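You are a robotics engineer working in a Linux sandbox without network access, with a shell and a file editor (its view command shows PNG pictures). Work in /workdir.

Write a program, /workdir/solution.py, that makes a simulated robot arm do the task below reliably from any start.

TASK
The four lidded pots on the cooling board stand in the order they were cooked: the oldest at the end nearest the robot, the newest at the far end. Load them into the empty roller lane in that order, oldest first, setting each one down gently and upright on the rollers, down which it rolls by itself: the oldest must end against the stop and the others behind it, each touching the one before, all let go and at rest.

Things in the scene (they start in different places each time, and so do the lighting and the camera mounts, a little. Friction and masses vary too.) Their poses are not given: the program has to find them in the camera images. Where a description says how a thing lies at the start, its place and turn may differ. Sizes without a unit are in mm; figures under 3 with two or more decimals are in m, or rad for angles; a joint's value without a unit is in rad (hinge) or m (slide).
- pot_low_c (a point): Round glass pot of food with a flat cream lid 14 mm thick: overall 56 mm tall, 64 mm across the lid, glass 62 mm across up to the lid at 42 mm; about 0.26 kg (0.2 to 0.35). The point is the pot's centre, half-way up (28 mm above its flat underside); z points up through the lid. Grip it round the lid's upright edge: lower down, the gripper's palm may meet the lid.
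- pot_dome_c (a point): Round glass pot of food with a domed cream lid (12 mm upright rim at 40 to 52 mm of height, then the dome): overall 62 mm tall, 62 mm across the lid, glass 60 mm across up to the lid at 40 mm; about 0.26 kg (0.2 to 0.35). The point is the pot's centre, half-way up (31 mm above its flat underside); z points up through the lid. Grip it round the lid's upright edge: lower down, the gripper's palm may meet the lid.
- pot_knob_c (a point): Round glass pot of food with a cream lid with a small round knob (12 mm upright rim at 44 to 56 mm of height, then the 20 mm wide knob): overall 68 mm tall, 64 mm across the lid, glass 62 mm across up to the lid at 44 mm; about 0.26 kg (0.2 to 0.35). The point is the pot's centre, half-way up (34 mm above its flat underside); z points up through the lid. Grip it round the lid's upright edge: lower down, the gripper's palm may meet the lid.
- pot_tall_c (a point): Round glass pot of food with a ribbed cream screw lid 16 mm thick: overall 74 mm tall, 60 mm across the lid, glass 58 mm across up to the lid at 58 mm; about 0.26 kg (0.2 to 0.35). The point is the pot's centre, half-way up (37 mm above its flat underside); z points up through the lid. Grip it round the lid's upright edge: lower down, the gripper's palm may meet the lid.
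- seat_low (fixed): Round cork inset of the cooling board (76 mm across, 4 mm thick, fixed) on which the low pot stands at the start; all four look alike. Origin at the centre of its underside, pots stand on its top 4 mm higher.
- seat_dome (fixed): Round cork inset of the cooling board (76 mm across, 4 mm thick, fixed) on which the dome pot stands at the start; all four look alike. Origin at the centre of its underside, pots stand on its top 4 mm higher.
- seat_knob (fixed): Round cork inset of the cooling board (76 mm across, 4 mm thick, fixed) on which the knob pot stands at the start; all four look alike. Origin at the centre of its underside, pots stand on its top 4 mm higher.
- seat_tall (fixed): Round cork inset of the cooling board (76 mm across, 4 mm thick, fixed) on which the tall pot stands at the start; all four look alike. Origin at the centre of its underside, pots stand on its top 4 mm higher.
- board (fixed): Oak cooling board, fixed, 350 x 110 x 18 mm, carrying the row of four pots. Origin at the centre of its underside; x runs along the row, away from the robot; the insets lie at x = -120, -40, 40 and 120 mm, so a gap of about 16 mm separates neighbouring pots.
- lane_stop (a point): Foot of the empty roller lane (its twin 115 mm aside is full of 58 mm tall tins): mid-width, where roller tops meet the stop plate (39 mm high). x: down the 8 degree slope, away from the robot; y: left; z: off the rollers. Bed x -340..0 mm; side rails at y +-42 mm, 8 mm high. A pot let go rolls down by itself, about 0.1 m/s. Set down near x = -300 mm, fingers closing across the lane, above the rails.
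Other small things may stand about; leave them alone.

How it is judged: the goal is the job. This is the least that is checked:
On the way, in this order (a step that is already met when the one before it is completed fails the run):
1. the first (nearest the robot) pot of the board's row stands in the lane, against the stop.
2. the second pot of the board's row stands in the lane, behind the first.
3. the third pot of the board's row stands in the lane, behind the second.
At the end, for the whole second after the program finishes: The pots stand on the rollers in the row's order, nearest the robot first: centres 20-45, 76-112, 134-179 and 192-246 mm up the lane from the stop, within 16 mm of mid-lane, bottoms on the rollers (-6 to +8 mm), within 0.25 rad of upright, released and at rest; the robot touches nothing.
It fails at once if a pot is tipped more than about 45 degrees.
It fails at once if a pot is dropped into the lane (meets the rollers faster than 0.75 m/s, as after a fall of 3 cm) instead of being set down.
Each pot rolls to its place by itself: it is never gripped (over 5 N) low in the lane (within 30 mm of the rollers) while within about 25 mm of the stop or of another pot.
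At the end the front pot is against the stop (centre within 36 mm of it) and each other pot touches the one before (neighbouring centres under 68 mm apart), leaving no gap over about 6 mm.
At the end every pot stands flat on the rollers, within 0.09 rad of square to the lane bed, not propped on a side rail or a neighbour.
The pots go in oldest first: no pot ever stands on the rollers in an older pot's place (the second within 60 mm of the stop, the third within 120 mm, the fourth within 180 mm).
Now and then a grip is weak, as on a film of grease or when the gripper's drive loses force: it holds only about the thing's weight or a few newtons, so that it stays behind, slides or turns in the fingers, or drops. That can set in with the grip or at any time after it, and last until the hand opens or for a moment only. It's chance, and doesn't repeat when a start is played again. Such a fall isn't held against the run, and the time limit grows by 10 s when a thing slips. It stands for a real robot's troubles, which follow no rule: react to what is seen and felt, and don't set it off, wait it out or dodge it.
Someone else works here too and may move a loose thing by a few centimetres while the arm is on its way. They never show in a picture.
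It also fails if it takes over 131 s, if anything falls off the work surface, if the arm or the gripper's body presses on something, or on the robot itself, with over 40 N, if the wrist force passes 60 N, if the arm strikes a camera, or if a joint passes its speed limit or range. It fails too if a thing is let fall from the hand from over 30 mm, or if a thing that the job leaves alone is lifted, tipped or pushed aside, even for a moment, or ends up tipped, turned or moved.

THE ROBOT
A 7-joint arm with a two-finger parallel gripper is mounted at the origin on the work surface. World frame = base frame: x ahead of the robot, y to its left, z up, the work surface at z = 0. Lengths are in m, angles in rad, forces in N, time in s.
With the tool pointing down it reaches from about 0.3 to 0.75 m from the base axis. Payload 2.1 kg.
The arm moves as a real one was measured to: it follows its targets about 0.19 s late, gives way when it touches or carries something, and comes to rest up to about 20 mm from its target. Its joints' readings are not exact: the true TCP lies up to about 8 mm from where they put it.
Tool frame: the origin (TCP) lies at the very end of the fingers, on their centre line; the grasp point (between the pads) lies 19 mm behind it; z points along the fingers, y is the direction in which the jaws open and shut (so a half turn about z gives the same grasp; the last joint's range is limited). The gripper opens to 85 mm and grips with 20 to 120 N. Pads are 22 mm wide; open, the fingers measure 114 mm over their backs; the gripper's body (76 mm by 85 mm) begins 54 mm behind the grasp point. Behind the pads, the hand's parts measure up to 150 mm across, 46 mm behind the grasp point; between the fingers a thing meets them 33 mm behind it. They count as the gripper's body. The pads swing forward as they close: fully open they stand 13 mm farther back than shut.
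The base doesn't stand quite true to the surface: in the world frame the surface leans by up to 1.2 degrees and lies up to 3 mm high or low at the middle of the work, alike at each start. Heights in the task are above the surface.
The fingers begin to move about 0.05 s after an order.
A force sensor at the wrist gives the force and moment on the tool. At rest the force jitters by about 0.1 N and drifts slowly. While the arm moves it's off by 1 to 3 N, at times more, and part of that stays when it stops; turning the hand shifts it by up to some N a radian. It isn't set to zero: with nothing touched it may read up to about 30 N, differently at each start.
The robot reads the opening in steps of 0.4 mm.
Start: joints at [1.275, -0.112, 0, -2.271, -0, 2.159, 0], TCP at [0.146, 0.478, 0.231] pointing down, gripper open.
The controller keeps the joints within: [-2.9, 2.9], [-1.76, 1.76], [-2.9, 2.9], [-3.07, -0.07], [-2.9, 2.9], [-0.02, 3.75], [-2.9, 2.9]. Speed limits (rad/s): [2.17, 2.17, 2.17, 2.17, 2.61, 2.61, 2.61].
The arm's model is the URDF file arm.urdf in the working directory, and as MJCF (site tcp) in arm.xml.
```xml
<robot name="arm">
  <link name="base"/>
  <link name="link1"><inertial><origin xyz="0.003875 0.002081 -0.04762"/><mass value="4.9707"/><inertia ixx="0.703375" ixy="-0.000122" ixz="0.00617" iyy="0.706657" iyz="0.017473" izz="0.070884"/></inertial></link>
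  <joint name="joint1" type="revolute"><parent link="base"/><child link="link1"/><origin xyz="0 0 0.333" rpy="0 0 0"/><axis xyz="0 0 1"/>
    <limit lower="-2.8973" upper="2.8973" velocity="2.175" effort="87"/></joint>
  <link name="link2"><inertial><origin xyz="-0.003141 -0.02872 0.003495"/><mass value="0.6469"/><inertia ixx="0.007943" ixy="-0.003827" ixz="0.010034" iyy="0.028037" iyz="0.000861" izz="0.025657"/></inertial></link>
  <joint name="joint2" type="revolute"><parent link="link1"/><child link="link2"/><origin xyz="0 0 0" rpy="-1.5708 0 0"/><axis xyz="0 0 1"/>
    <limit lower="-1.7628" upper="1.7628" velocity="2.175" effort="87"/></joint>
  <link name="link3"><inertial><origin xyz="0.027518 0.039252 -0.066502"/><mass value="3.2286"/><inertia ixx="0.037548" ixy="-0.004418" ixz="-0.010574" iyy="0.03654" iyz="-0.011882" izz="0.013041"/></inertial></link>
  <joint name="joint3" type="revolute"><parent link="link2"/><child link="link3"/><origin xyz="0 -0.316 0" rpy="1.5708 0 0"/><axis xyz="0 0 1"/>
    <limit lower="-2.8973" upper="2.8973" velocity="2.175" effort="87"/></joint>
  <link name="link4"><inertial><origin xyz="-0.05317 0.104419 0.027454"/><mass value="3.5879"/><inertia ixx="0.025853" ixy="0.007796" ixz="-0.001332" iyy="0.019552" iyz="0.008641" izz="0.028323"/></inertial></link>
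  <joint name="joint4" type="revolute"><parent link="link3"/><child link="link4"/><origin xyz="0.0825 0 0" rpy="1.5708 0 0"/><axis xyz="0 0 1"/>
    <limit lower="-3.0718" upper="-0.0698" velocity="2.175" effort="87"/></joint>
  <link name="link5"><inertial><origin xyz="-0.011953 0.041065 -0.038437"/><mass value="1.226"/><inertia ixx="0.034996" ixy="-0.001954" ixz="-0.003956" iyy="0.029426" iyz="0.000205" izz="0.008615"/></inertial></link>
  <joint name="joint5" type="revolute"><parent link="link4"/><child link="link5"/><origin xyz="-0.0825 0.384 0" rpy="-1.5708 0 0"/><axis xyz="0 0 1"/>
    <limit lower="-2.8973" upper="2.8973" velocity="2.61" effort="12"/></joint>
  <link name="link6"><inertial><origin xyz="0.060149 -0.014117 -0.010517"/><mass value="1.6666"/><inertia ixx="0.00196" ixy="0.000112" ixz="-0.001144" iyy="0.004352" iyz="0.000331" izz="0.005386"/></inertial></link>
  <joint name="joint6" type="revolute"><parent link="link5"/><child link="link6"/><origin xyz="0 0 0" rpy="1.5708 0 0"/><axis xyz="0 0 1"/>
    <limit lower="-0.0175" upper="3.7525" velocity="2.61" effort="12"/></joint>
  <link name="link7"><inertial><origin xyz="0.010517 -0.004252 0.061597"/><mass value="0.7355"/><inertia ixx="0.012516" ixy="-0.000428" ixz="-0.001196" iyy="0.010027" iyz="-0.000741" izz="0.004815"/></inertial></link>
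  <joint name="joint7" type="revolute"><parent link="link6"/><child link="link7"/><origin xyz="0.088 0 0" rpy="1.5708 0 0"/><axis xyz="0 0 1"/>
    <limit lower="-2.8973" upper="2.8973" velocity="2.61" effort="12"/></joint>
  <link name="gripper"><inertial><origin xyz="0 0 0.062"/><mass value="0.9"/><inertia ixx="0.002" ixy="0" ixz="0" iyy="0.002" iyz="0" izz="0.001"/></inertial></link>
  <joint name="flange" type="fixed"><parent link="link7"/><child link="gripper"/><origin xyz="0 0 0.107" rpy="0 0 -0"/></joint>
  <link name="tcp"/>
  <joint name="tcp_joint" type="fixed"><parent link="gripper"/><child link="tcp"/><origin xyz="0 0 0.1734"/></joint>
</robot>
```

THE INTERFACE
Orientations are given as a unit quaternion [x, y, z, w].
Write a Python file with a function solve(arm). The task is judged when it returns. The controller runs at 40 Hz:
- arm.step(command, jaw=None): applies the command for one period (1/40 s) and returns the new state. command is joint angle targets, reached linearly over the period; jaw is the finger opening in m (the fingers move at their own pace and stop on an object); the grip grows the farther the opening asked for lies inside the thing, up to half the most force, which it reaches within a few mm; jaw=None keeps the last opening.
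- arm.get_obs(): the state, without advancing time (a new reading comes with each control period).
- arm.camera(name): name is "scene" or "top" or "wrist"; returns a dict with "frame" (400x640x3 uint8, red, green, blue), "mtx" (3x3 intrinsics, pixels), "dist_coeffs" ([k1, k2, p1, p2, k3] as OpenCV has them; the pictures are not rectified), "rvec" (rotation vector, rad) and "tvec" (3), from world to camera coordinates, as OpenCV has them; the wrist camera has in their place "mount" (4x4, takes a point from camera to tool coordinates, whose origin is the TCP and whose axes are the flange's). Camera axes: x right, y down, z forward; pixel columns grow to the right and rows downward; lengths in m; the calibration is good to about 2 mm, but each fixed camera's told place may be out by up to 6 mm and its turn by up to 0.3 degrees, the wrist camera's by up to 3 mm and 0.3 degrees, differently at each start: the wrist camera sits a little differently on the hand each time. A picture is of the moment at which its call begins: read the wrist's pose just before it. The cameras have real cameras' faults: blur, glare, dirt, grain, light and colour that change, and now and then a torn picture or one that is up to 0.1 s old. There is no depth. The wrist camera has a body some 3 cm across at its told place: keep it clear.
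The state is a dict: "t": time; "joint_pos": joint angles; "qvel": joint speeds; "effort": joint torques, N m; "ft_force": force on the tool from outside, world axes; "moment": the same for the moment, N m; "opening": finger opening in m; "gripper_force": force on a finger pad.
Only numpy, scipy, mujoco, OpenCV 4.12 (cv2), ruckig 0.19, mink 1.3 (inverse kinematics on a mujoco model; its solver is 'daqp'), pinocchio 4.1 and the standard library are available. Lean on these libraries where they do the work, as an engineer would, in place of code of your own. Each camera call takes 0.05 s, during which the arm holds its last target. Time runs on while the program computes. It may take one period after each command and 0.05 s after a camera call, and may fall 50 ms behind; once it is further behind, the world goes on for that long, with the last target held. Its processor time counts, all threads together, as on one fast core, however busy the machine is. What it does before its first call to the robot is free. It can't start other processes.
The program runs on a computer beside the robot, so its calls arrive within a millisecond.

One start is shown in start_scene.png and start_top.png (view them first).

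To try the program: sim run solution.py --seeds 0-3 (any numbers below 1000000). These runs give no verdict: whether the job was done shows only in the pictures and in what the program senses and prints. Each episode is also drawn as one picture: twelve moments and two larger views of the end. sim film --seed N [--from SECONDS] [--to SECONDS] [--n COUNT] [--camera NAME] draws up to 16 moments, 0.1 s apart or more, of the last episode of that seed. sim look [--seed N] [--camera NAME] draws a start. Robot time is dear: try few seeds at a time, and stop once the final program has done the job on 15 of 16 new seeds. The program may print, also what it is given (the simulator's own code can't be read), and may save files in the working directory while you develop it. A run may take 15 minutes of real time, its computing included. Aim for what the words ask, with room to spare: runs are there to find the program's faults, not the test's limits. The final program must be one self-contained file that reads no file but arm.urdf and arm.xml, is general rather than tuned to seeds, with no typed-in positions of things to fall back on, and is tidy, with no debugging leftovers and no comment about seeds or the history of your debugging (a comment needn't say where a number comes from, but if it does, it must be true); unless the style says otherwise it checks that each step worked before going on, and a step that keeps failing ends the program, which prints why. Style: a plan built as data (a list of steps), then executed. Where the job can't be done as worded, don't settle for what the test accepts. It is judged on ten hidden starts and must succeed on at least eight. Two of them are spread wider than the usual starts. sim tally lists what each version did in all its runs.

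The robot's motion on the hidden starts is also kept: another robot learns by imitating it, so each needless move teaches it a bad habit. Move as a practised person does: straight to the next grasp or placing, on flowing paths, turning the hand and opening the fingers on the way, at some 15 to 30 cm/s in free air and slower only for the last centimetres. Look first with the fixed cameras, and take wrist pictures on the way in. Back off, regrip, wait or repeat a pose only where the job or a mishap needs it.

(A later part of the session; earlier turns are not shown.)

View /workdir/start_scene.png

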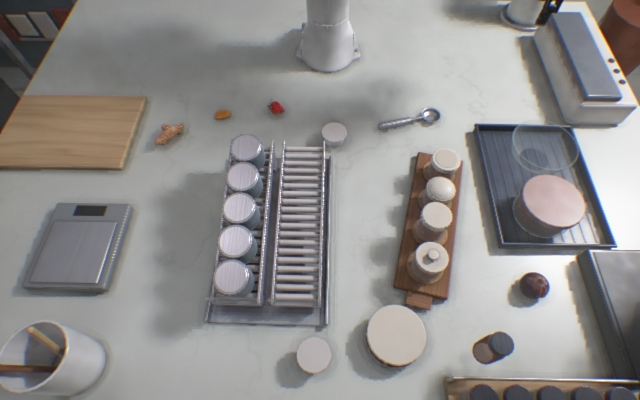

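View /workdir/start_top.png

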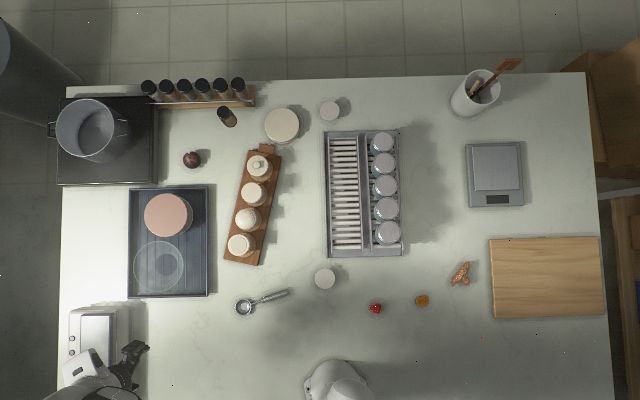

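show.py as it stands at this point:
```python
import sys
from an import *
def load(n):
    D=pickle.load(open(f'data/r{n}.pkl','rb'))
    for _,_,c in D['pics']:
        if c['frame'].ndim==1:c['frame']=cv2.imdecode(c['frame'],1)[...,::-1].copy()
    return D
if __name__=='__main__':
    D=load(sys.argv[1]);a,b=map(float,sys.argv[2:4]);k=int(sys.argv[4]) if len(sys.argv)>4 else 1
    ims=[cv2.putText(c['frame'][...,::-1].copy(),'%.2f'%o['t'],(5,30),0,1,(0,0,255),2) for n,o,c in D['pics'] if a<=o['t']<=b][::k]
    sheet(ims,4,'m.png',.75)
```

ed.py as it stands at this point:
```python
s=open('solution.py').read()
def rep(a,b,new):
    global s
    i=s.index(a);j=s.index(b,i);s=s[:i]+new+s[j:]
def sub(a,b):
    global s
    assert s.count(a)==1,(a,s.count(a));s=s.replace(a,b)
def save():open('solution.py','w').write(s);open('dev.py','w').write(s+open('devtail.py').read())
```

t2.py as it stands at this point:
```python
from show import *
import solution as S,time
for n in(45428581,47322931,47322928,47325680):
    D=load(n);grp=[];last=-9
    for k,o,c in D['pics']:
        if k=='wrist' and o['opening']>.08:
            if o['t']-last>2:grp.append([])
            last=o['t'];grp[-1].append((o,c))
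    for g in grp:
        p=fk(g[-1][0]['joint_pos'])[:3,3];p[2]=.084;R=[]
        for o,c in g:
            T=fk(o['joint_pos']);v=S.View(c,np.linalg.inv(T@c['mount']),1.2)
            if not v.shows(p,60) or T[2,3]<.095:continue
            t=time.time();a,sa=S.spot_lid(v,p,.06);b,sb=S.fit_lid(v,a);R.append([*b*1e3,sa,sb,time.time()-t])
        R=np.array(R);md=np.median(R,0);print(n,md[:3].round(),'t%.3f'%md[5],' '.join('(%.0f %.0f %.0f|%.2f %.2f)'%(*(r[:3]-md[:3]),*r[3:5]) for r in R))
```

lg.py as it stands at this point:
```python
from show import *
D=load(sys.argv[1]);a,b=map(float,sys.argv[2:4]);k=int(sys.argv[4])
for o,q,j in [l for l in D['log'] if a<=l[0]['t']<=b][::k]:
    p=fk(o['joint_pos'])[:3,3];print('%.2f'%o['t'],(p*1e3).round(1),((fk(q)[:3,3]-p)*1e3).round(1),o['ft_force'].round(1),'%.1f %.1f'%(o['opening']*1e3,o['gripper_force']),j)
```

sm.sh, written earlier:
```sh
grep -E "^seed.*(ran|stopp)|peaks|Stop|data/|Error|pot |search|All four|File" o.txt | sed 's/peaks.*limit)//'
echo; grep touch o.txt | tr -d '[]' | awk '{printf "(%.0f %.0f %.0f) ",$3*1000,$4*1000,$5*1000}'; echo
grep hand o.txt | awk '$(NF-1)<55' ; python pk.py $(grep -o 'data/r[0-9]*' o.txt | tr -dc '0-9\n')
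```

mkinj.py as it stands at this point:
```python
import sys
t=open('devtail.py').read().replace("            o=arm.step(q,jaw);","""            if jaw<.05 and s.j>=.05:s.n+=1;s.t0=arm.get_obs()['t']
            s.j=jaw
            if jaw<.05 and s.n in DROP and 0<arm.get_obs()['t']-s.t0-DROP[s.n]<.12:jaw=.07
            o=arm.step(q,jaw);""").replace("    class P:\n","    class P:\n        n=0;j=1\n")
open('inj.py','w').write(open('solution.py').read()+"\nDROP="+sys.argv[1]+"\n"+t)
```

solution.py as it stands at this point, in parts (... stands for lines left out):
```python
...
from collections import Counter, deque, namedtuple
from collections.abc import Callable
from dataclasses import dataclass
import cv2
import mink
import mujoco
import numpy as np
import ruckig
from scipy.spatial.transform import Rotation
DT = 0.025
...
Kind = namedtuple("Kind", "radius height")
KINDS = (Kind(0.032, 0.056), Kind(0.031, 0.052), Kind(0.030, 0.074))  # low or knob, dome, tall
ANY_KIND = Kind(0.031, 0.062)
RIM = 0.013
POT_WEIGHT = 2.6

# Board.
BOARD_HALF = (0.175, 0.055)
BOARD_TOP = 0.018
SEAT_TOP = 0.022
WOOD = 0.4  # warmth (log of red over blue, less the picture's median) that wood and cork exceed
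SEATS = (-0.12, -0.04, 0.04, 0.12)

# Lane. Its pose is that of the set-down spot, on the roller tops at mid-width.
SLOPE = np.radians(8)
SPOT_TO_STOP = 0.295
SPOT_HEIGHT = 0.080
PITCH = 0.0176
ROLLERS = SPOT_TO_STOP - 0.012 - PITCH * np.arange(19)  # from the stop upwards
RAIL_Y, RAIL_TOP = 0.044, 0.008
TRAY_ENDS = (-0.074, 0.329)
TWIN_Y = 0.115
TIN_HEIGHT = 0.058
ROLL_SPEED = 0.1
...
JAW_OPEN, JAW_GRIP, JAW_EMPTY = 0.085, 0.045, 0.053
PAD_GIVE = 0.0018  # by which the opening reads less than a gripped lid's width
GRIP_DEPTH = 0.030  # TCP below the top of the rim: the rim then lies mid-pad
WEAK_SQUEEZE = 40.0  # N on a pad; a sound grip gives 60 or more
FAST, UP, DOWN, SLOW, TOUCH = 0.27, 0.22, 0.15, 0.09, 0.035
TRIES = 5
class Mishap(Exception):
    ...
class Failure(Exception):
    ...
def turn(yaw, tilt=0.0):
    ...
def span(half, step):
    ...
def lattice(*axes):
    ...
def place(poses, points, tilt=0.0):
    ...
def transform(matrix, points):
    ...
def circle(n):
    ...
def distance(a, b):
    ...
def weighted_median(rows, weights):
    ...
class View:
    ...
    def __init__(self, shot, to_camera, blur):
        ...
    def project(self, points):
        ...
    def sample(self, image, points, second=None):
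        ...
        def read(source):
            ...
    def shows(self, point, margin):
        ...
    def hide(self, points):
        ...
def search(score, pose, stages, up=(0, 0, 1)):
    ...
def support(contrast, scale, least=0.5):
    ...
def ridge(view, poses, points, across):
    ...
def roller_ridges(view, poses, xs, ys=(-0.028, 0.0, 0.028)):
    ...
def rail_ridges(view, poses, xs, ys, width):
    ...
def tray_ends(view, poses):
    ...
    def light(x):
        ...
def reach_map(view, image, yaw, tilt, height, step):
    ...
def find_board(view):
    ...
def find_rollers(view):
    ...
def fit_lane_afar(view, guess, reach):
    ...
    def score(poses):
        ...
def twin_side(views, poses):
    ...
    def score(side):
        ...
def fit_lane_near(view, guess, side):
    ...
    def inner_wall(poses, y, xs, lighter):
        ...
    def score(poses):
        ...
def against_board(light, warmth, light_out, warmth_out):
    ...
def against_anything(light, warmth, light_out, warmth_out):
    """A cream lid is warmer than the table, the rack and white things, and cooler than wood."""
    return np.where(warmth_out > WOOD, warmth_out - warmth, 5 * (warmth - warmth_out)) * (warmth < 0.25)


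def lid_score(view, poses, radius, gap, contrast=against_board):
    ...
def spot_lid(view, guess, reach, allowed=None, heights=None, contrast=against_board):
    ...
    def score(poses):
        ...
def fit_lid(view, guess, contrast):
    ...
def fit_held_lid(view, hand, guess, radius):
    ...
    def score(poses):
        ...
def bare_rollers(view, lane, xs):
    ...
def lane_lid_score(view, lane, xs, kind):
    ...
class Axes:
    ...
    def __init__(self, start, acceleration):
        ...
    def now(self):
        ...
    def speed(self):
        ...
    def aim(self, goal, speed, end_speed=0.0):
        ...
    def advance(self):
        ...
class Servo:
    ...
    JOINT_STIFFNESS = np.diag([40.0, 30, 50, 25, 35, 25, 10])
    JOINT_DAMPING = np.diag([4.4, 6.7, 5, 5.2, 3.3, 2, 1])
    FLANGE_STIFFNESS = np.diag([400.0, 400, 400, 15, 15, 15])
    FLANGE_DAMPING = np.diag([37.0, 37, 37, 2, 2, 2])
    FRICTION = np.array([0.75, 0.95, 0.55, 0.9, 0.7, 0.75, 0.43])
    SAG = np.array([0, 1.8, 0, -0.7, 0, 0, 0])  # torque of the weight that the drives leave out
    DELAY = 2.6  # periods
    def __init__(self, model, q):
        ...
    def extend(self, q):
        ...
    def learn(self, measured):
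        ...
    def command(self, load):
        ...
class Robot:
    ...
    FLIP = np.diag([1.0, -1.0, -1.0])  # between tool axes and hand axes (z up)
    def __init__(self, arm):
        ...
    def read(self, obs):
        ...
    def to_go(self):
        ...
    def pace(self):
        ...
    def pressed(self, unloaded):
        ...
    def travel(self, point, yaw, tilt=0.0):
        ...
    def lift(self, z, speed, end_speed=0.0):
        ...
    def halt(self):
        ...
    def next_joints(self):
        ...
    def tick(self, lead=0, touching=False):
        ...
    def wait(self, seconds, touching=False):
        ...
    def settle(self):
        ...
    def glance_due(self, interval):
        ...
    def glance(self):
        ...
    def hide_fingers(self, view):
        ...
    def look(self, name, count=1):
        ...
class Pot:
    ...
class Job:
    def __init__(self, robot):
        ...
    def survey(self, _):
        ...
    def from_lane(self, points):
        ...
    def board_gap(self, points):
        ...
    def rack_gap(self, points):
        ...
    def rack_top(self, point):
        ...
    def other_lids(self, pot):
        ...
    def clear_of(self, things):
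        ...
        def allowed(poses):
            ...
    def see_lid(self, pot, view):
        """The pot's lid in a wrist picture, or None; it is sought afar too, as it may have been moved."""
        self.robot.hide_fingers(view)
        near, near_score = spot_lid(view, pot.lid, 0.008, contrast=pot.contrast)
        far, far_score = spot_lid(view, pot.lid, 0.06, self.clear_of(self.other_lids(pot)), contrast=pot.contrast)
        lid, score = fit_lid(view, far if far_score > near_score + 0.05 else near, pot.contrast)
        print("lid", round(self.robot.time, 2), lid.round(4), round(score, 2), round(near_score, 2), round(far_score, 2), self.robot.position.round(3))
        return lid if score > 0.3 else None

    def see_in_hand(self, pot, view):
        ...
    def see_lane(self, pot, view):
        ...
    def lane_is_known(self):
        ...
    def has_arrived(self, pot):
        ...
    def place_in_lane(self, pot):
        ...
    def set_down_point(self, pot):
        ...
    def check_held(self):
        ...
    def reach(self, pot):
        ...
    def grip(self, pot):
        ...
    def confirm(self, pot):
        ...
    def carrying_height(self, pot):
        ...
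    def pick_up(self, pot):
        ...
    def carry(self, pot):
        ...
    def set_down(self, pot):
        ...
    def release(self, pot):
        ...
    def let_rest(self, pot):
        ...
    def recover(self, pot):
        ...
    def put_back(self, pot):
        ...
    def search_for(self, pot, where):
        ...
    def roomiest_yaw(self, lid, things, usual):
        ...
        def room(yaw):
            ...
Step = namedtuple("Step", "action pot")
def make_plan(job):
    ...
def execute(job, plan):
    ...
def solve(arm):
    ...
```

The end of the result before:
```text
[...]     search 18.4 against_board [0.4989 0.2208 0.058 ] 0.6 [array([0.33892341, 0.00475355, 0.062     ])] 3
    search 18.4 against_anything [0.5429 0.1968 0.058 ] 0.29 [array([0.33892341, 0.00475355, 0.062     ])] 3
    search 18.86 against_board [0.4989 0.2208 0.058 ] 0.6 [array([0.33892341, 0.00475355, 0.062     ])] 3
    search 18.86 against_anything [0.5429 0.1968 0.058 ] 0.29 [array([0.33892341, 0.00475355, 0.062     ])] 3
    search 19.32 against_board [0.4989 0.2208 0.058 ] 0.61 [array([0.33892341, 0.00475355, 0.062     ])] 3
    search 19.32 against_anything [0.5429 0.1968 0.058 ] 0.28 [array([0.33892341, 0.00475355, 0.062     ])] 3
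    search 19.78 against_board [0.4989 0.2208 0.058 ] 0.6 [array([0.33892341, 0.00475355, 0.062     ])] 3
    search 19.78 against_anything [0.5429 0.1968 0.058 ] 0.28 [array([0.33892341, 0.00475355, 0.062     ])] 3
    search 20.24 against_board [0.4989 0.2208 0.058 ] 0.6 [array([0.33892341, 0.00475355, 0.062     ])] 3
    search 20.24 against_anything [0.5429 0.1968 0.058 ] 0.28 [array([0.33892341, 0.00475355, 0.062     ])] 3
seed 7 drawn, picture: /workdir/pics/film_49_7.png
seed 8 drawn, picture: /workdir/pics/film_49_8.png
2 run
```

```bash
cd /workdir; python show.py 56683627 15.5 18.5; cp m.png m2.png; python show.py 56683571 16.3 19; python -c "
import cv2,numpy as np
cv2.imwrite('m.png',np.vstack([cv2.imread('m2.png'),cv2.imread('m.png')]))"
```

View /workdir/m.png

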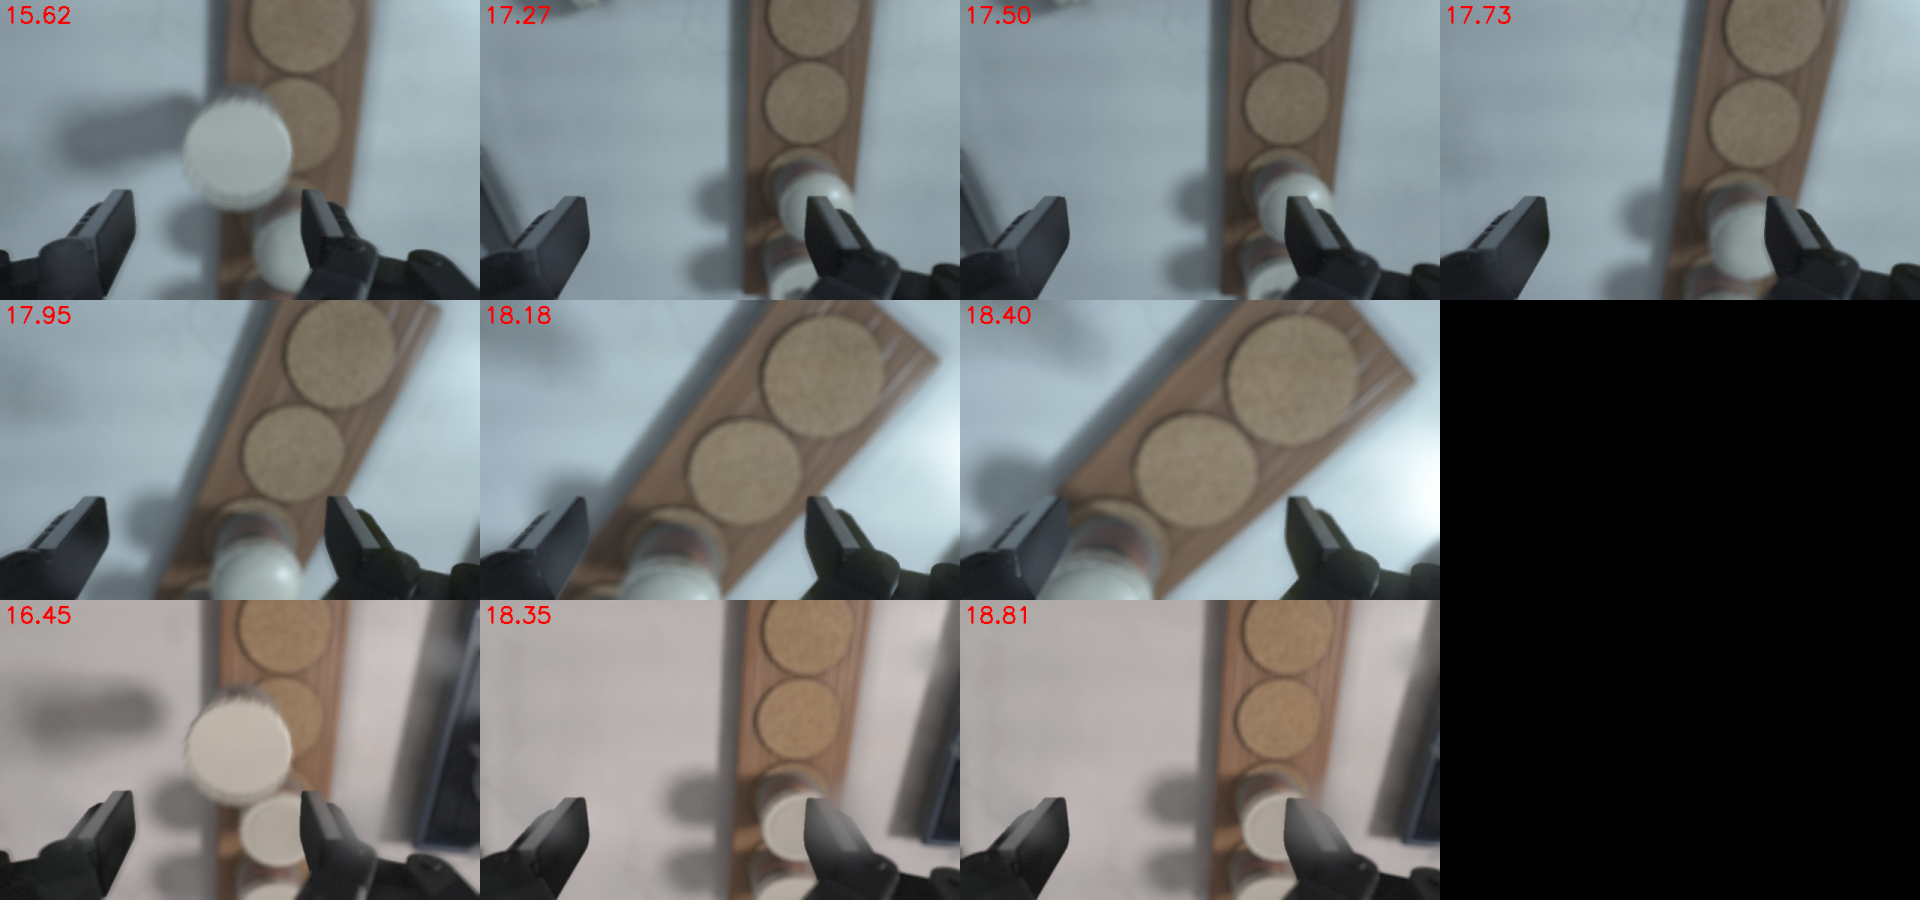

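```bash
cd /workdir; cat > t7.py <<'E'
from show import *
import solution as S
for n in (51603184,51604866,51605334,51604611,53245420,53245467,53244639,53244556,53715578,53734682,53739986,54027377,56683627):
    D=load(n);L=D['log'];G=[(L[i][0]['t'],fk(L[i][0]['joint_pos'])[:3,3]) for i in range(1,len(L)) if L[i][2]<.05<L[i-1][2]];A=[];B=[]
    for k,(t,p) in enumerate(G):
        for c,o,sh in D['pics']:
            if c=='wrist' and t-2<o['t']<t-.6 and o['opening']>.08:
                v=S.View(sh,np.linalg.inv(fk(o['joint_pos'])@sh['mount']),1.2)
                if S.distance(fk(o['joint_pos'])[:3,3],p)>.03:continue
                A.append(np.nanpercentile(v.sample(v.warmth,p+[0,0,.03]+.026*S.circle(24)),85))
                if k and S.distance(p,G[k-1][1])>.05:B.append(np.nanmedian(v.sample(v.warmth,np.r_[G[k-1][1][:2],.022]+.02*S.circle(24))))
    print(n,'lid %.2f %.2f'%(np.median(A),max(A)),'cork %.2f %.2f'%(np.nanmin(B),np.nanmedian(B)))
E
python t7.py 2>/dev/null
```

```text
51603184 lid 0.09 0.12 cork 0.38 0.40
51604866 lid 0.05 0.18 cork 0.36 0.38
51605334 lid 0.05 0.05 cork 0.33 0.35
51604611 lid 0.10 0.11 cork 0.41 0.42
53245420 lid 0.05 0.12 cork 0.36 0.38
53245467 lid 0.08 0.08 cork 0.40 0.41
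53244639 lid 0.09 0.10 cork 0.39 0.40
53244556 lid 0.07 0.25 cork 0.36 0.37
53715578 lid 0.05 0.16 cork 0.35 0.36
53734682 lid 0.07 0.10 cork 0.37 0.38
53739986 lid 0.10 0.11 cork 0.44 0.45
54027377 lid 0.06 0.07 cork 0.38 0.39
56683627 lid 0.36 0.38 cork -0.03 -0.03
```

```bash
cd /workdir; python - <<'E'
from ed import *
sub("WOOD = 0.4 ","WOOD = 0.26 ")
sub(" * (warmth < 0.25)","")
sub("near_score + 0.05","near_score + 0.1")
save()
open('inj.py','w').write(open('solution.py').read()+'''
_s=Job.survey
def survey(self,_):
    _s(self,_)
    for p,d in zip(self.pots,((.03,.025),(0,-.04),(.025,.03),(-.02,-.035))):p.true=p.lid;p.d=turn(p.yaw)@np.r_[d,0]
Job.survey=survey
_r=Job.reach
def reach(self,p):
    p.lid=p.lid+p.d;p.d=0;_r(self,p)
Job.reach=reach
'''+open('devtail.py').read())
E
python t2.py | cut -c1-150 | head -8; sim run inj.py --seeds 12-13 > o.txt; bash sm.sh; grep -E "lid|arr|grip " o.txt | head -70; sim run dev.py --seeds 14-21 > o.txt; bash sm.sh; grep -o "moved.*" o.txt | xargs; grep arr o.txt | cut -c8- | tr '\n' '|'
```

```text
seed 12: ran (33.08 s, 0.23 s of it while the program computed)
  : {'wrist_N': 7.15, 'joint_speed': 0.36}
    All four pots are in the lane.
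    data/r57548555.pkl
seed 13: ran (28.93 s, 0.23 s of it while the program computed)
  : {'wrist_N': 5.78, 'joint_speed': 0.41}
    All four pots are in the lane.
    data/r57548072.pkl

(3 1 -4) (2 2 -4) (2 2 -2) (3 1 -1) (2 1 1) (2 1 -2) (2 1 -0) (3 1 2) 
57548555 [(6.78, 16, 60), (21.88, 16, 59), (29.63, 17, 62)]
57548072 [(6.46, 14, 59), (19.18, 13, 62)]
    lid 1.61 [0.3342 0.2664 0.081 ] 0.66 0.16 0.9 [0.307 0.341 0.174]
    lid 1.83 [0.3348 0.2665 0.079 ] 0.77 0.33 0.93 [0.347 0.308 0.153]
    lid 2.06 [0.3342 0.2672 0.079 ] 0.83 0.94 0.94 [0.365 0.291 0.116]
    lid 2.28 [0.3336 0.2679 0.081 ] 0.79 0.93 0.93 [0.35  0.278 0.102]
    lid 2.51 [0.3333 0.2674 0.081 ] 0.77 0.92 0.92 [0.332 0.266 0.105]
    grip 3.26 0.0602 [0.3336 0.2674 0.081 ] [ 0.0002  0.0001 -0.0325] 0.029 moved 5
    lid 8.98 [0.4177 0.2514 0.078 ] 0.43 0.31 0.61 [0.394 0.142 0.168]
    lid 9.21 [0.4147 0.249  0.087 ] 0.66 0.28 0.84 [0.402 0.196 0.153]
    lid 9.43 [0.4153 0.25   0.0845] 0.75 0.91 0.91 [0.406 0.215 0.116]
    lid 9.66 [0.4143 0.25   0.0845] 0.78 0.95 0.95 [0.411 0.231 0.106]
    lid 9.88 [0.4133 0.2502 0.0855] 0.83 0.96 0.96 [0.414 0.252 0.109]
    grip 10.61 0.062 [0.4143 0.25   0.0845] [-0.0012  0.001  -0.0326] 0.0231 moved 8
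    arr 3.75 0 1.01 0.59
    lid 16.58 [0.495  0.2356 0.09  ] 0.63 0.18 0.83 [0.489 0.196 0.169]
    lid 16.81 [0.4928 0.234  0.092 ] 0.82 0.18 0.95 [0.509 0.249 0.157]
    lid 17.03 [0.4925 0.2349 0.081 ] 0.77 0.91 0.91 [0.515 0.27  0.12 ]
    lid 17.26 [0.4918 0.2283 0.093 ] 0.78 0.94 0.94 [0.504 0.255 0.113]
    lid 17.48 [0.492  0.2355 0.096 ] 0.78 0.94 0.94 [0.493 0.231 0.117]
    lid 17.71 [0.4958 0.2349 0.0905] 0.75 0.92 0.92 [0.49  0.229 0.115]
    grip 18.41 0.0587 [0.4939 0.2352 0.0932] [-0.0004  0.0011 -0.0318] 0.0246 moved 9
    arr 4.18 0 1.1 0.59
    lid 24.18 [0.5002 0.1302 0.112 ] 0.18 0.11 0.34 [0.505 0.126 0.17 ]
    lid 24.41 [0.5756 0.2188 0.078 ] 0.53 0.22 0.78 [0.53  0.177 0.158]
    lid 24.63 [0.5796 0.2198 0.067 ] 0.47 0.25 0.67 [0.539 0.196 0.12 ]
    lid 24.86 [0.5841 0.2199 0.0685] 0.45 0.65 0.65 [0.54  0.196 0.106]
    lid 25.08 [0.5741 0.2209 0.0787] 0.63 0.77 0.77 [0.563 0.209 0.103]
    grip 26.11 0.0624 [0.5741 0.2209 0.0787] [-0.0008  0.0003 -0.0314] 0.0174 moved 10
    arr 4.15 0 1.05 0.53
    arr 1.93 0 1.01 0.48
    lid 1.88 [0.4162 0.1779 0.093 ] 0.53 0.15 0.76 [0.391 0.26  0.163]
    lid 2.11 [0.4165 0.1781 0.091 ] 0.7 0.22 0.88 [0.434 0.221 0.143]
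    lid 2.33 [0.4148 0.179  0.094 ] 0.66 0.72 0.72 [0.447 0.206 0.109]
    lid 2.56 [0.4116 0.1761 0.098 ] 0.67 0.77 0.77 [0.43  0.196 0.112]
    lid 2.78 [0.4161 0.1795 0.095 ] 0.78 0.87 0.87 [0.413 0.177 0.121]
    grip 3.56 0.0587 [0.4155 0.1793 0.0945] [ 0.0004 -0.001  -0.0329] 0.0258 moved 10
    lid 8.26 [0.504  0.1775 0.061 ] 0.31 0.19 0.52 [0.47  0.066 0.166]
    lid 8.48 [0.4978 0.1702 0.083 ] 0.69 0.25 0.85 [0.486 0.118 0.145]
    lid 8.71 [0.4964 0.1697 0.083 ] 0.76 0.24 0.92 [0.491 0.135 0.11 ]
    lid 8.93 [0.4961 0.17   0.083 ] 0.74 0.92 0.92 [0.492 0.135 0.107]
    lid 9.16 [0.495 0.17  0.084] 0.78 0.93 0.93 [0.494 0.157 0.109]
    lid 9.38 [0.4947 0.1711 0.084 ] 0.79 0.88 0.88 [0.495 0.171 0.103]
    grip 10.06 0.062 [0.495 0.17  0.084] [-0.001  -0.0009 -0.0317] 0.0226 moved 9
    arr 3.45 0 1.17 0.62
    lid 14.76 [0.5727 0.1573 0.084 ] 0.74 0.23 0.93 [0.561 0.126 0.16 ]
    lid 14.98 [0.5714 0.1589 0.085 ] 0.84 0.23 0.96 [0.59  0.175 0.147]
    lid 15.21 [0.5713 0.1598 0.0835] 0.68 0.8 0.8 [0.598 0.191 0.111]
    lid 15.43 [0.5706 0.1591 0.085 ] 0.76 0.87 0.87 [0.584 0.173 0.107]
    lid 15.66 [0.5708 0.1586 0.085 ] 0.81 0.94 0.94 [0.574 0.154 0.111]
    lid 15.88 [0.5703 0.1586 0.085 ] 0.77 0.87 0.87 [0.57  0.158 0.098]
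    grip 16.51 0.062 [0.5706 0.1586 0.085 ] [-0.0004 -0.0007 -0.0316] 0.0237 moved 8
    arr 3.65 0 1.11 0.67
    lid 21.01 [0.6347 0.1047 0.08  ] 0.14 0.11 0.28 [0.574 0.063 0.16 ]
    lid 21.23 [0.6555 0.145  0.069 ] 0.56 0.19 0.75 [0.61  0.107 0.153]
    lid 21.46 [0.6569 0.1453 0.068 ] 0.58 0.23 0.71 [0.623 0.119 0.116]
    lid 21.68 [0.6547 0.1451 0.0695] 0.59 0.85 0.85 [0.622 0.118 0.106]
    lid 21.91 [0.6513 0.1457 0.074 ] 0.63 0.85 0.85 [0.644 0.135 0.105]
    lid 22.13 [0.6507 0.1467 0.0747] 0.67 0.8 0.8 [0.657 0.143 0.087]
    grip 22.78 0.0602 [0.6513 0.1457 0.074 ] [-0.0003 -0.0022 -0.0317] 0.022 moved 10
    arr 3.5 0 1.03 0.62
    arr 1.9 0 1.03 0.45
seed 14: ran (27.95 s, 0.23 s of it while the program computed)
  : {'wrist_N': 5.83, 'joint_speed': 0.37}
    All four pots are in the lane.
    data/r58045792.pkl
seed 15: ran (33.93 s, 0.23 s of it while the program computed)
  : {'wrist_N': 7.24, 'joint_speed': 0.32}
    3.3 s, pot 1: the grip is weak
    All four pots are in the lane.
    data/r58045994.pkl
seed 16: ran (31.75 s, 0.23 s of it while the program computed)
  : {'wrist_N': 6.83, 'joint_speed': 0.34}
    All four pots are in the lane.
    data/r58045716.pkl
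seed 17: stopped at 7.42 s: the force at the wrist passed 60 N (7.42 s, 0.12 s of it while the program computed)
  : {'wrist_N': 60.49, 'joint_speed': 0.42}
seed 18: ran (31.03 s, 0.23 s of it while the program computed)
  : {'wrist_N': 6.36, 'joint_speed': 0.37}
    All four pots are in the lane.
    data/r58192720.pkl
seed 19: ran (28.65 s, 0.23 s of it while the program computed)
  : {'wrist_N': 6.13, 'joint_speed': 0.36}
    All four pots are in the lane.
    data/r58476729.pkl
seed 20: ran (28.77 s, 0.22 s of it while the program computed)
  : {'wrist_N': 12.82, 'joint_speed': 0.39}
    21.3 s, pot 4: the grip is weak
    All four pots are in the lane.
    data/r58540026.pkl
seed 21: ran (27.32 s, 0.23 s of it while the program computed)
  : {'wrist_N': 5.37, 'joint_speed': 0.37}
    All four pots are in the lane.
    data/r58578998.pkl

(2 1 -6) (1 2 -4) (2 1 -7) (2 1 -6) (3 0 -4) (2 1 -2) (3 1 -0) (3 1 -2) (2 2 2) (2 2 -4) (3 2 -3) (3 1 -2) (20 0 7) (2 1 2) (2 1 3) (3 2 1) (2 1 -1) (2 0 -6) (1 2 0) (3 1 -2) (3 2 -3) (1 1 -0) (2 1 1) (3 0 1) (2 2 -1) (1 1 6) (2 0 2) (2 0 -0) (2 0 4) 
    hand 10.59 [ 0.     -0.001   0.0264] 0.7 0.0254 49 0.0624
    hand 11.07 [ 0.     -0.001   0.0234] 0.81 0.0254 49 0.0624
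    hand 11.57 [ 0.     -0.001   0.0244] 0.82 0.0254 49 0.0624
    hand 12.07 [ 0.     -0.001   0.0244] 0.76 0.0254 49 0.0624
    hand 12.57 [ 0.     -0.0005  0.0254] 0.8 0.0254 49 0.0624
    hand 24.7 [0.     0.     0.0267] 0.57 0.0267 45 0.0628
    hand 25.18 [0.     0.     0.0267] 0.65 0.0267 46 0.0628
    hand 25.68 [0.     0.0005 0.0287] 0.66 0.0267 46 0.0628
    hand 26.18 [0.     0.0005 0.0287] 0.67 0.0267 46 0.0628
    hand 26.68 [0.     0.0005 0.0277] 0.79 0.0267 46 0.0628
58045792 [(6.47, 11, 62), (18.2, 10, 62), (24.52, 16, 60)]
58045994 [(4.1, 11, 63), (7.92, 15, 62), (15.55, 8, 58), (23.1, 8, 62), (30.5, 17, 60)]
58045716 [(28.29, 12, 62)]
58192720 [(6.53, 8, 60), (20.45, 14, 62)]
58476729 [(6.38, 11, 62), (12.47, 9, 58), (25.18, 11, 60)]
58540026 [(6.28, 13, 58), (9.1, 8, 63), (14.82, 8, 63), (21.73, 14, 54), (21.77, 15, 50)]
58578998 [(6.09, 10, 59)]
moved 14 moved 20 moved 15 moved 12 moved 8 moved 8 moved 17 moved 13 moved 17 moved 14 moved 14 moved 17 moved 15 moved 19 moved 9 moved 12 moved 12 moved 10 moved 12 moved 15 moved 18 moved 14 moved 11 moved 7 moved 11 moved 11 moved 11 moved 11 moved 13 moved 15 moved 11
 3.05 0 1.1 0.82| 3.23 0 1.18 0.74| 3.38 0 1.13 0.52| 1.9 0 1.08 0.57| 3.95 0 1.17 0.75| 3.93 1 1.09 0.7| 3.73 0 1.15 0.75| 1.9 0 0.96 0.7| 3.75 0 1.0 0.51| 3.83 0 1.12 0.5| 3.8 0 1.13 0.47| 1.93 0 0.99 0.44| 3.68 0 1.07 0.63| 3.72 0 1.11 0.43| 3.67 0 1.15 0.6| 1.93 0 1.12 0.47| 3.07 0 1.17 0.63| 3.18 0 1.19 0.63| 3.53 0 1.11 0.6| 1.9 0 1.08 0.64| 2.95 0 1.04 0.7| 3.0 0 1.03 0.59| 3.38 0 0.98 0.54| 4.77 0 0.96 0.55| 1.9 0 1.08 0.56| 3.13 0 1.12 0.68| 2.95 0 1.13 0.66| 3.4 0 0.95 0.69| 1.9 0 0.88 0.65|
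Traceback (most recent call last):
  File "/workdir/t2.py", line 14, in <module>
    t=time.time();a,sa=S.spot_lid(v,p,.06);b,sb=S.fit_lid(v,a);R.append([*b*1e3,sa,sb,time.time()-t])
                                                ~~~~~~~~~^^^^^
TypeError: fit_lid() missing 1 required positional argument: 'contrast'
```

```bash
cd /workdir; awk '/^seed 17:/{p=1} /^seed 18:/{p=0} p' o.txt; awk '/^seed 18:/{p=1} /^seed 19:/{p=0} p' o.txt | head -22; python lg.py 58540026 21.1 23 2; sim film --seed 17 --from 3 --to 7.4 --n 12;sim film --seed 17 --from 5.2 --to 7.4 --n 12 --camera wrist; ls -t data | head -12; ls -t pics | head -3
```

```text
seed 17: stopped at 7.42 s: the force at the wrist passed 60 N (7.42 s, 0.12 s of it while the program computed)
  peaks (forces smoothed over 0.04 s; joint_speed as a share of its limit): {'wrist_N': 60.49, 'joint_speed': 0.42}
  printed:
    lid 1.97 [0.4315 0.1394 0.08  ] 0.5 0.71 0.71 [0.373 0.205 0.161]
    lid 2.19 [0.4328 0.1385 0.077 ] 0.71 0.9 0.9 [0.411 0.161 0.142]
    lid 2.42 [0.433  0.1387 0.0765] 0.75 0.9 0.9 [0.425 0.145 0.107]
    lid 2.64 [0.4352 0.1376 0.076 ] 0.72 0.84 0.84 [0.433 0.141 0.101]
    lid 2.87 [0.4325 0.1389 0.0755] 0.71 0.84 0.84 [0.433 0.139 0.089]
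    grip 3.49 0.0602 [0.433  0.1387 0.076 ] [-0.0006  0.0003 -0.0316] 0.024 moved 19
    hand 3.97 [ 0.     -0.0005  0.0336] 0.66 0.0316 65 0.0602
    hand 4.47 [ 0.     -0.001   0.0296] 0.67 0.0316 65 0.0602
    hand 4.97 [ 0.     -0.002   0.0396] 0.71 0.0316 65 0.0602
    hand 5.19 [ 0.     -0.002   0.0386] 0.64 0.0396 65 0.0602
    lane 5.19 [-0.0085  0.0032] 0.0 0.43 0.16
    hand 5.42 [ 0.     -0.0005  0.0276] 0.63 0.0396 65 0.0602
    lane 5.42 [-0.0095  0.0008] 0.02 0.49 0.04
    hand 5.64 [ 0.     -0.0005  0.0286] 0.67 0.0396 65 0.0602
    lane 5.64 [-0.011  -0.0002] -0.01 0.57 0.01
    touch 7.24 [0.0196 0.0001 0.007 ]
seed 18: ran (31.03 s, 0.23 s of it while the program computed)
  peaks (forces smoothed over 0.04 s; joint_speed as a share of its limit): {'wrist_N': 6.36, 'joint_speed': 0.37}
  printed:
    lid 1.62 [0.3398 0.2601 0.083 ] 0.46 0.71 0.71 [0.285 0.32  0.173]
    lid 1.85 [0.3452 0.254  0.074 ] 0.66 0.86 0.86 [0.318 0.283 0.153]
    lid 2.08 [0.3414 0.2595 0.079 ] 0.6 0.84 0.84 [0.337 0.264 0.116]
    lid 2.3 [0.3414 0.2595 0.079 ] 0.62 0.82 0.82 [0.341 0.261 0.105]
    lid 2.52 [0.3409 0.2595 0.079 ] 0.62 0.78 0.78 [0.341 0.261 0.1  ]
    grip 3.23 0.0602 [0.3414 0.2595 0.079 ] [-0.0005  0.0012 -0.0307] 0.027 moved 9
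    hand 3.7 [ 0.     -0.0055  0.0407] 0.43 0.0307 65 0.0602
    hand 4.2 [ 0.     -0.006   0.0387] 0.31 0.0307 65 0.0602
    hand 4.7 [0.     0.001  0.0237] 0.48 0.0307 65 0.0602
    hand 5.2 [0.     0.001  0.0227] 0.47 0.0307 65 0.0602
    hand 5.42 [0.     0.001  0.0237] 0.47 0.0307 65 0.0602
    lane 5.42 [-0.009   0.0037] 0.005 0.61 0.18
    hand 5.65 [0.     0.0005 0.0267] 0.52 0.0307 65 0.0602
    lane 5.65 [-0.009   0.0035] 0.01 0.6 0.07
    hand 5.88 [0.     0.001  0.0237] 0.45 0.0307 65 0.0602
    lane 5.88 [-0.0086 -0.0004] 0.005 0.45 0.0
    touch 6.53 [0.0019 0.0009 0.0019]
    lid 8.72 [0.4271 0.2431 0.098 ] 0.42 0.44 0.65 [0.393 0.176 0.167]
    lid 8.95 [0.4298 0.246  0.083 ] 0.61 0.42 0.86 [0.402 0.23  0.155]
21.10 [648.5 209.5  43.9] [-0.9 -1.   7.3] [25.4 -6.6  3.3] 60.2 64.7 0.05399999999999999
21.15 [648.5 209.5  43.9] [-0.9 -1.   7.3] [24.7 -6.8  3.4] 60.2 64.7 0.045
21.20 [648.5 209.5  43.9] [-0.9 -1.   7.3] [24.5 -6.6  3.2] 60.2 64.8 0.045
21.30 [648.5 209.5  43.9] [-4.7 -2.2 24.1] [25.  -6.6  1.9] 60.6 50.9 0.045
21.35 [648.5 209.5  44. ] [-5.9 -2.6 33.3] [24.  -7.   1.7] 61.3 15.3 0.045
21.40 [648.6 209.6  45.1] [-6.1 -2.8 37.2] [24.3 -7.7  1.3] 61.7 11.5 0.045
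21.45 [648.6 209.6  48. ] [-5.4 -2.7 36.5] [24.2 -6.7  0.3] 61.7 11.0 0.045
21.50 [648.6 209.5  52.6] [-4.4 -2.5 32.2] [24.8 -6.4  1.3] 61.7 10.1 0.045
21.55 [648.6 209.5  58.3] [-3.6 -2.3 24.4] [24.7 -6.8  1.9] 61.7 9.1 0.045
21.60 [648.6 209.4  64. ] [-3.3 -2.2 13.4] [24.5 -7.   3.4] 61.7 6.3 0.045
21.65 [648.7 209.3  68.8] [ 3.3  0.1 -3.1] [23.9 -7.1  3.1] 61.3 5.7 0.045
21.70 [649.1 209.4  71.9] [  5.4   0.9 -15. ] [23.9 -6.2  9.6] 57.3 9.1 0.045
21.75 [650.5 209.5  74.1] [  2.1   0.3 -26.7] [23.3 -9.6 17.5] 51.7 11.0 0.085
21.80 [652.7 209.4  76.1] [  0.2   0.5 -30.8] [26.5 -7.   7. ] 52.1 0.0 0.085
21.85 [652.4 209.3  73.4] [  0.8   0.9 -29.5] [24.9 -6.8  6.5] 59.1 0.0 0.085
21.90 [651.5 209.1  67.2] [  1.3   1.2 -23.7] [22.8 -7.3  5.2] 66.4 0.0 0.085
21.95 [650.8 208.8  59.4] [  1.3   1.5 -13.2] [23.6 -7.2  3.4] 73.0 0.0 0.085
22.00 [650.1 208.6  51.5] [ 0.8  1.4 -3.5] [24.1 -8.4  3.6] 80.0 0.0 0.085
22.05 [649.3 208.4  44.9] [-1.9  0.6  3.1] [24.5 -6.2  2.7] 84.8 0.0 0.085
22.10 [648.5 208.1  40.4] [-2.1  0.6  5.3] [25.3 -6.7  2.2] 85.1 0.0 0.085
22.15 [647.5 207.8  38.1] [-1.   1.1  7.2] [24.5 -6.4  2.9] 85.1 0.0 0.085
22.20 [647.2 207.7  37.4] [-0.7  1.3  8. ] [24.2 -7.   2.8] 85.1 0.0 0.067
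22.25 [647.2 207.7  37.5] [-0.7  1.3  8. ] [24.7 -6.5  3.7] 82.6 0.0 0.067
22.30 [647.3 207.7  37.5] [-0.7  1.3  7.9] [24.4 -6.9  3. ] 76.0 0.0 0.066
22.35 [647.3 207.7  37.5] [-0.7  1.3  7.9] [24.5 -6.8  3.6] 69.4 0.0 0.063
22.40 [647.3 207.8  37.5] [-0.7  1.2  7.9] [24.2 -7.6  3.7] 63.5 0.0 0.06
22.45 [647.5 208.1  38. ] [-0.9  0.9  7.4] [24.6 -6.5  1.9] 60.9 42.2 0.056999999999999995
22.50 [647.5 208.1  38.1] [-1.   0.9  7.3] [25.  -7.   2.3] 60.6 64.9 0.05399999999999999
22.55 [647.5 208.1  38.1] [-1.   0.9  7.3] [24.3 -6.9  3.3] 60.6 64.8 0.045
22.60 [647.5 208.1  38.1] [-1.   0.9  7.3] [24.3 -7.   3.1] 60.6 64.8 0.045
22.70 [647.5 208.1  38.1] [-4.7 -0.3 24.4] [24.2 -6.9  3.1] 60.6 64.8 0.045
22.75 [647.6 208.1  38.3] [-5.9 -0.5 34.6] [24.3 -6.8  0.1] 60.6 65.2 0.045
22.80 [647.9 208.2  39.1] [-6.8 -0.7 45.3] [24.8 -6.9 -0.6] 60.6 65.2 0.045
22.85 [648.3 208.3  41.6] [-6.9 -0.7 54.7] [24.7 -6.6 -1. ] 60.6 65.2 0.045
22.90 [648.6 208.4  46.4] [-6.1 -0.4 63.3] [24.6 -7.2 -1.1] 60.6 65.2 0.045
22.95 [648.9 208.5  53.8] [-5.4 -0.2 67.3] [25.3 -5.8 -1.5] 60.6 65.2 0.045
23.00 [649.  208.6  63.7] [-5.5 -1.6 71.1] [24.3 -6.1 -1.1] 60.6 65.2 0.045
picture: /workdir/pics/part_1_17.png
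picture: /workdir/pics/part_2_17.png
r58540026.pkl
r58578998.pkl
r58476729.pkl
r58192720.pkl
r58045994.pkl
r58045716.pkl
r58045792.pkl
r57548555.pkl
r57548072.pkl
r56683627.pkl
r56683571.pkl
r55680278.pkl
part_2_17.png
part_1_17.png
film_59_21.png
```

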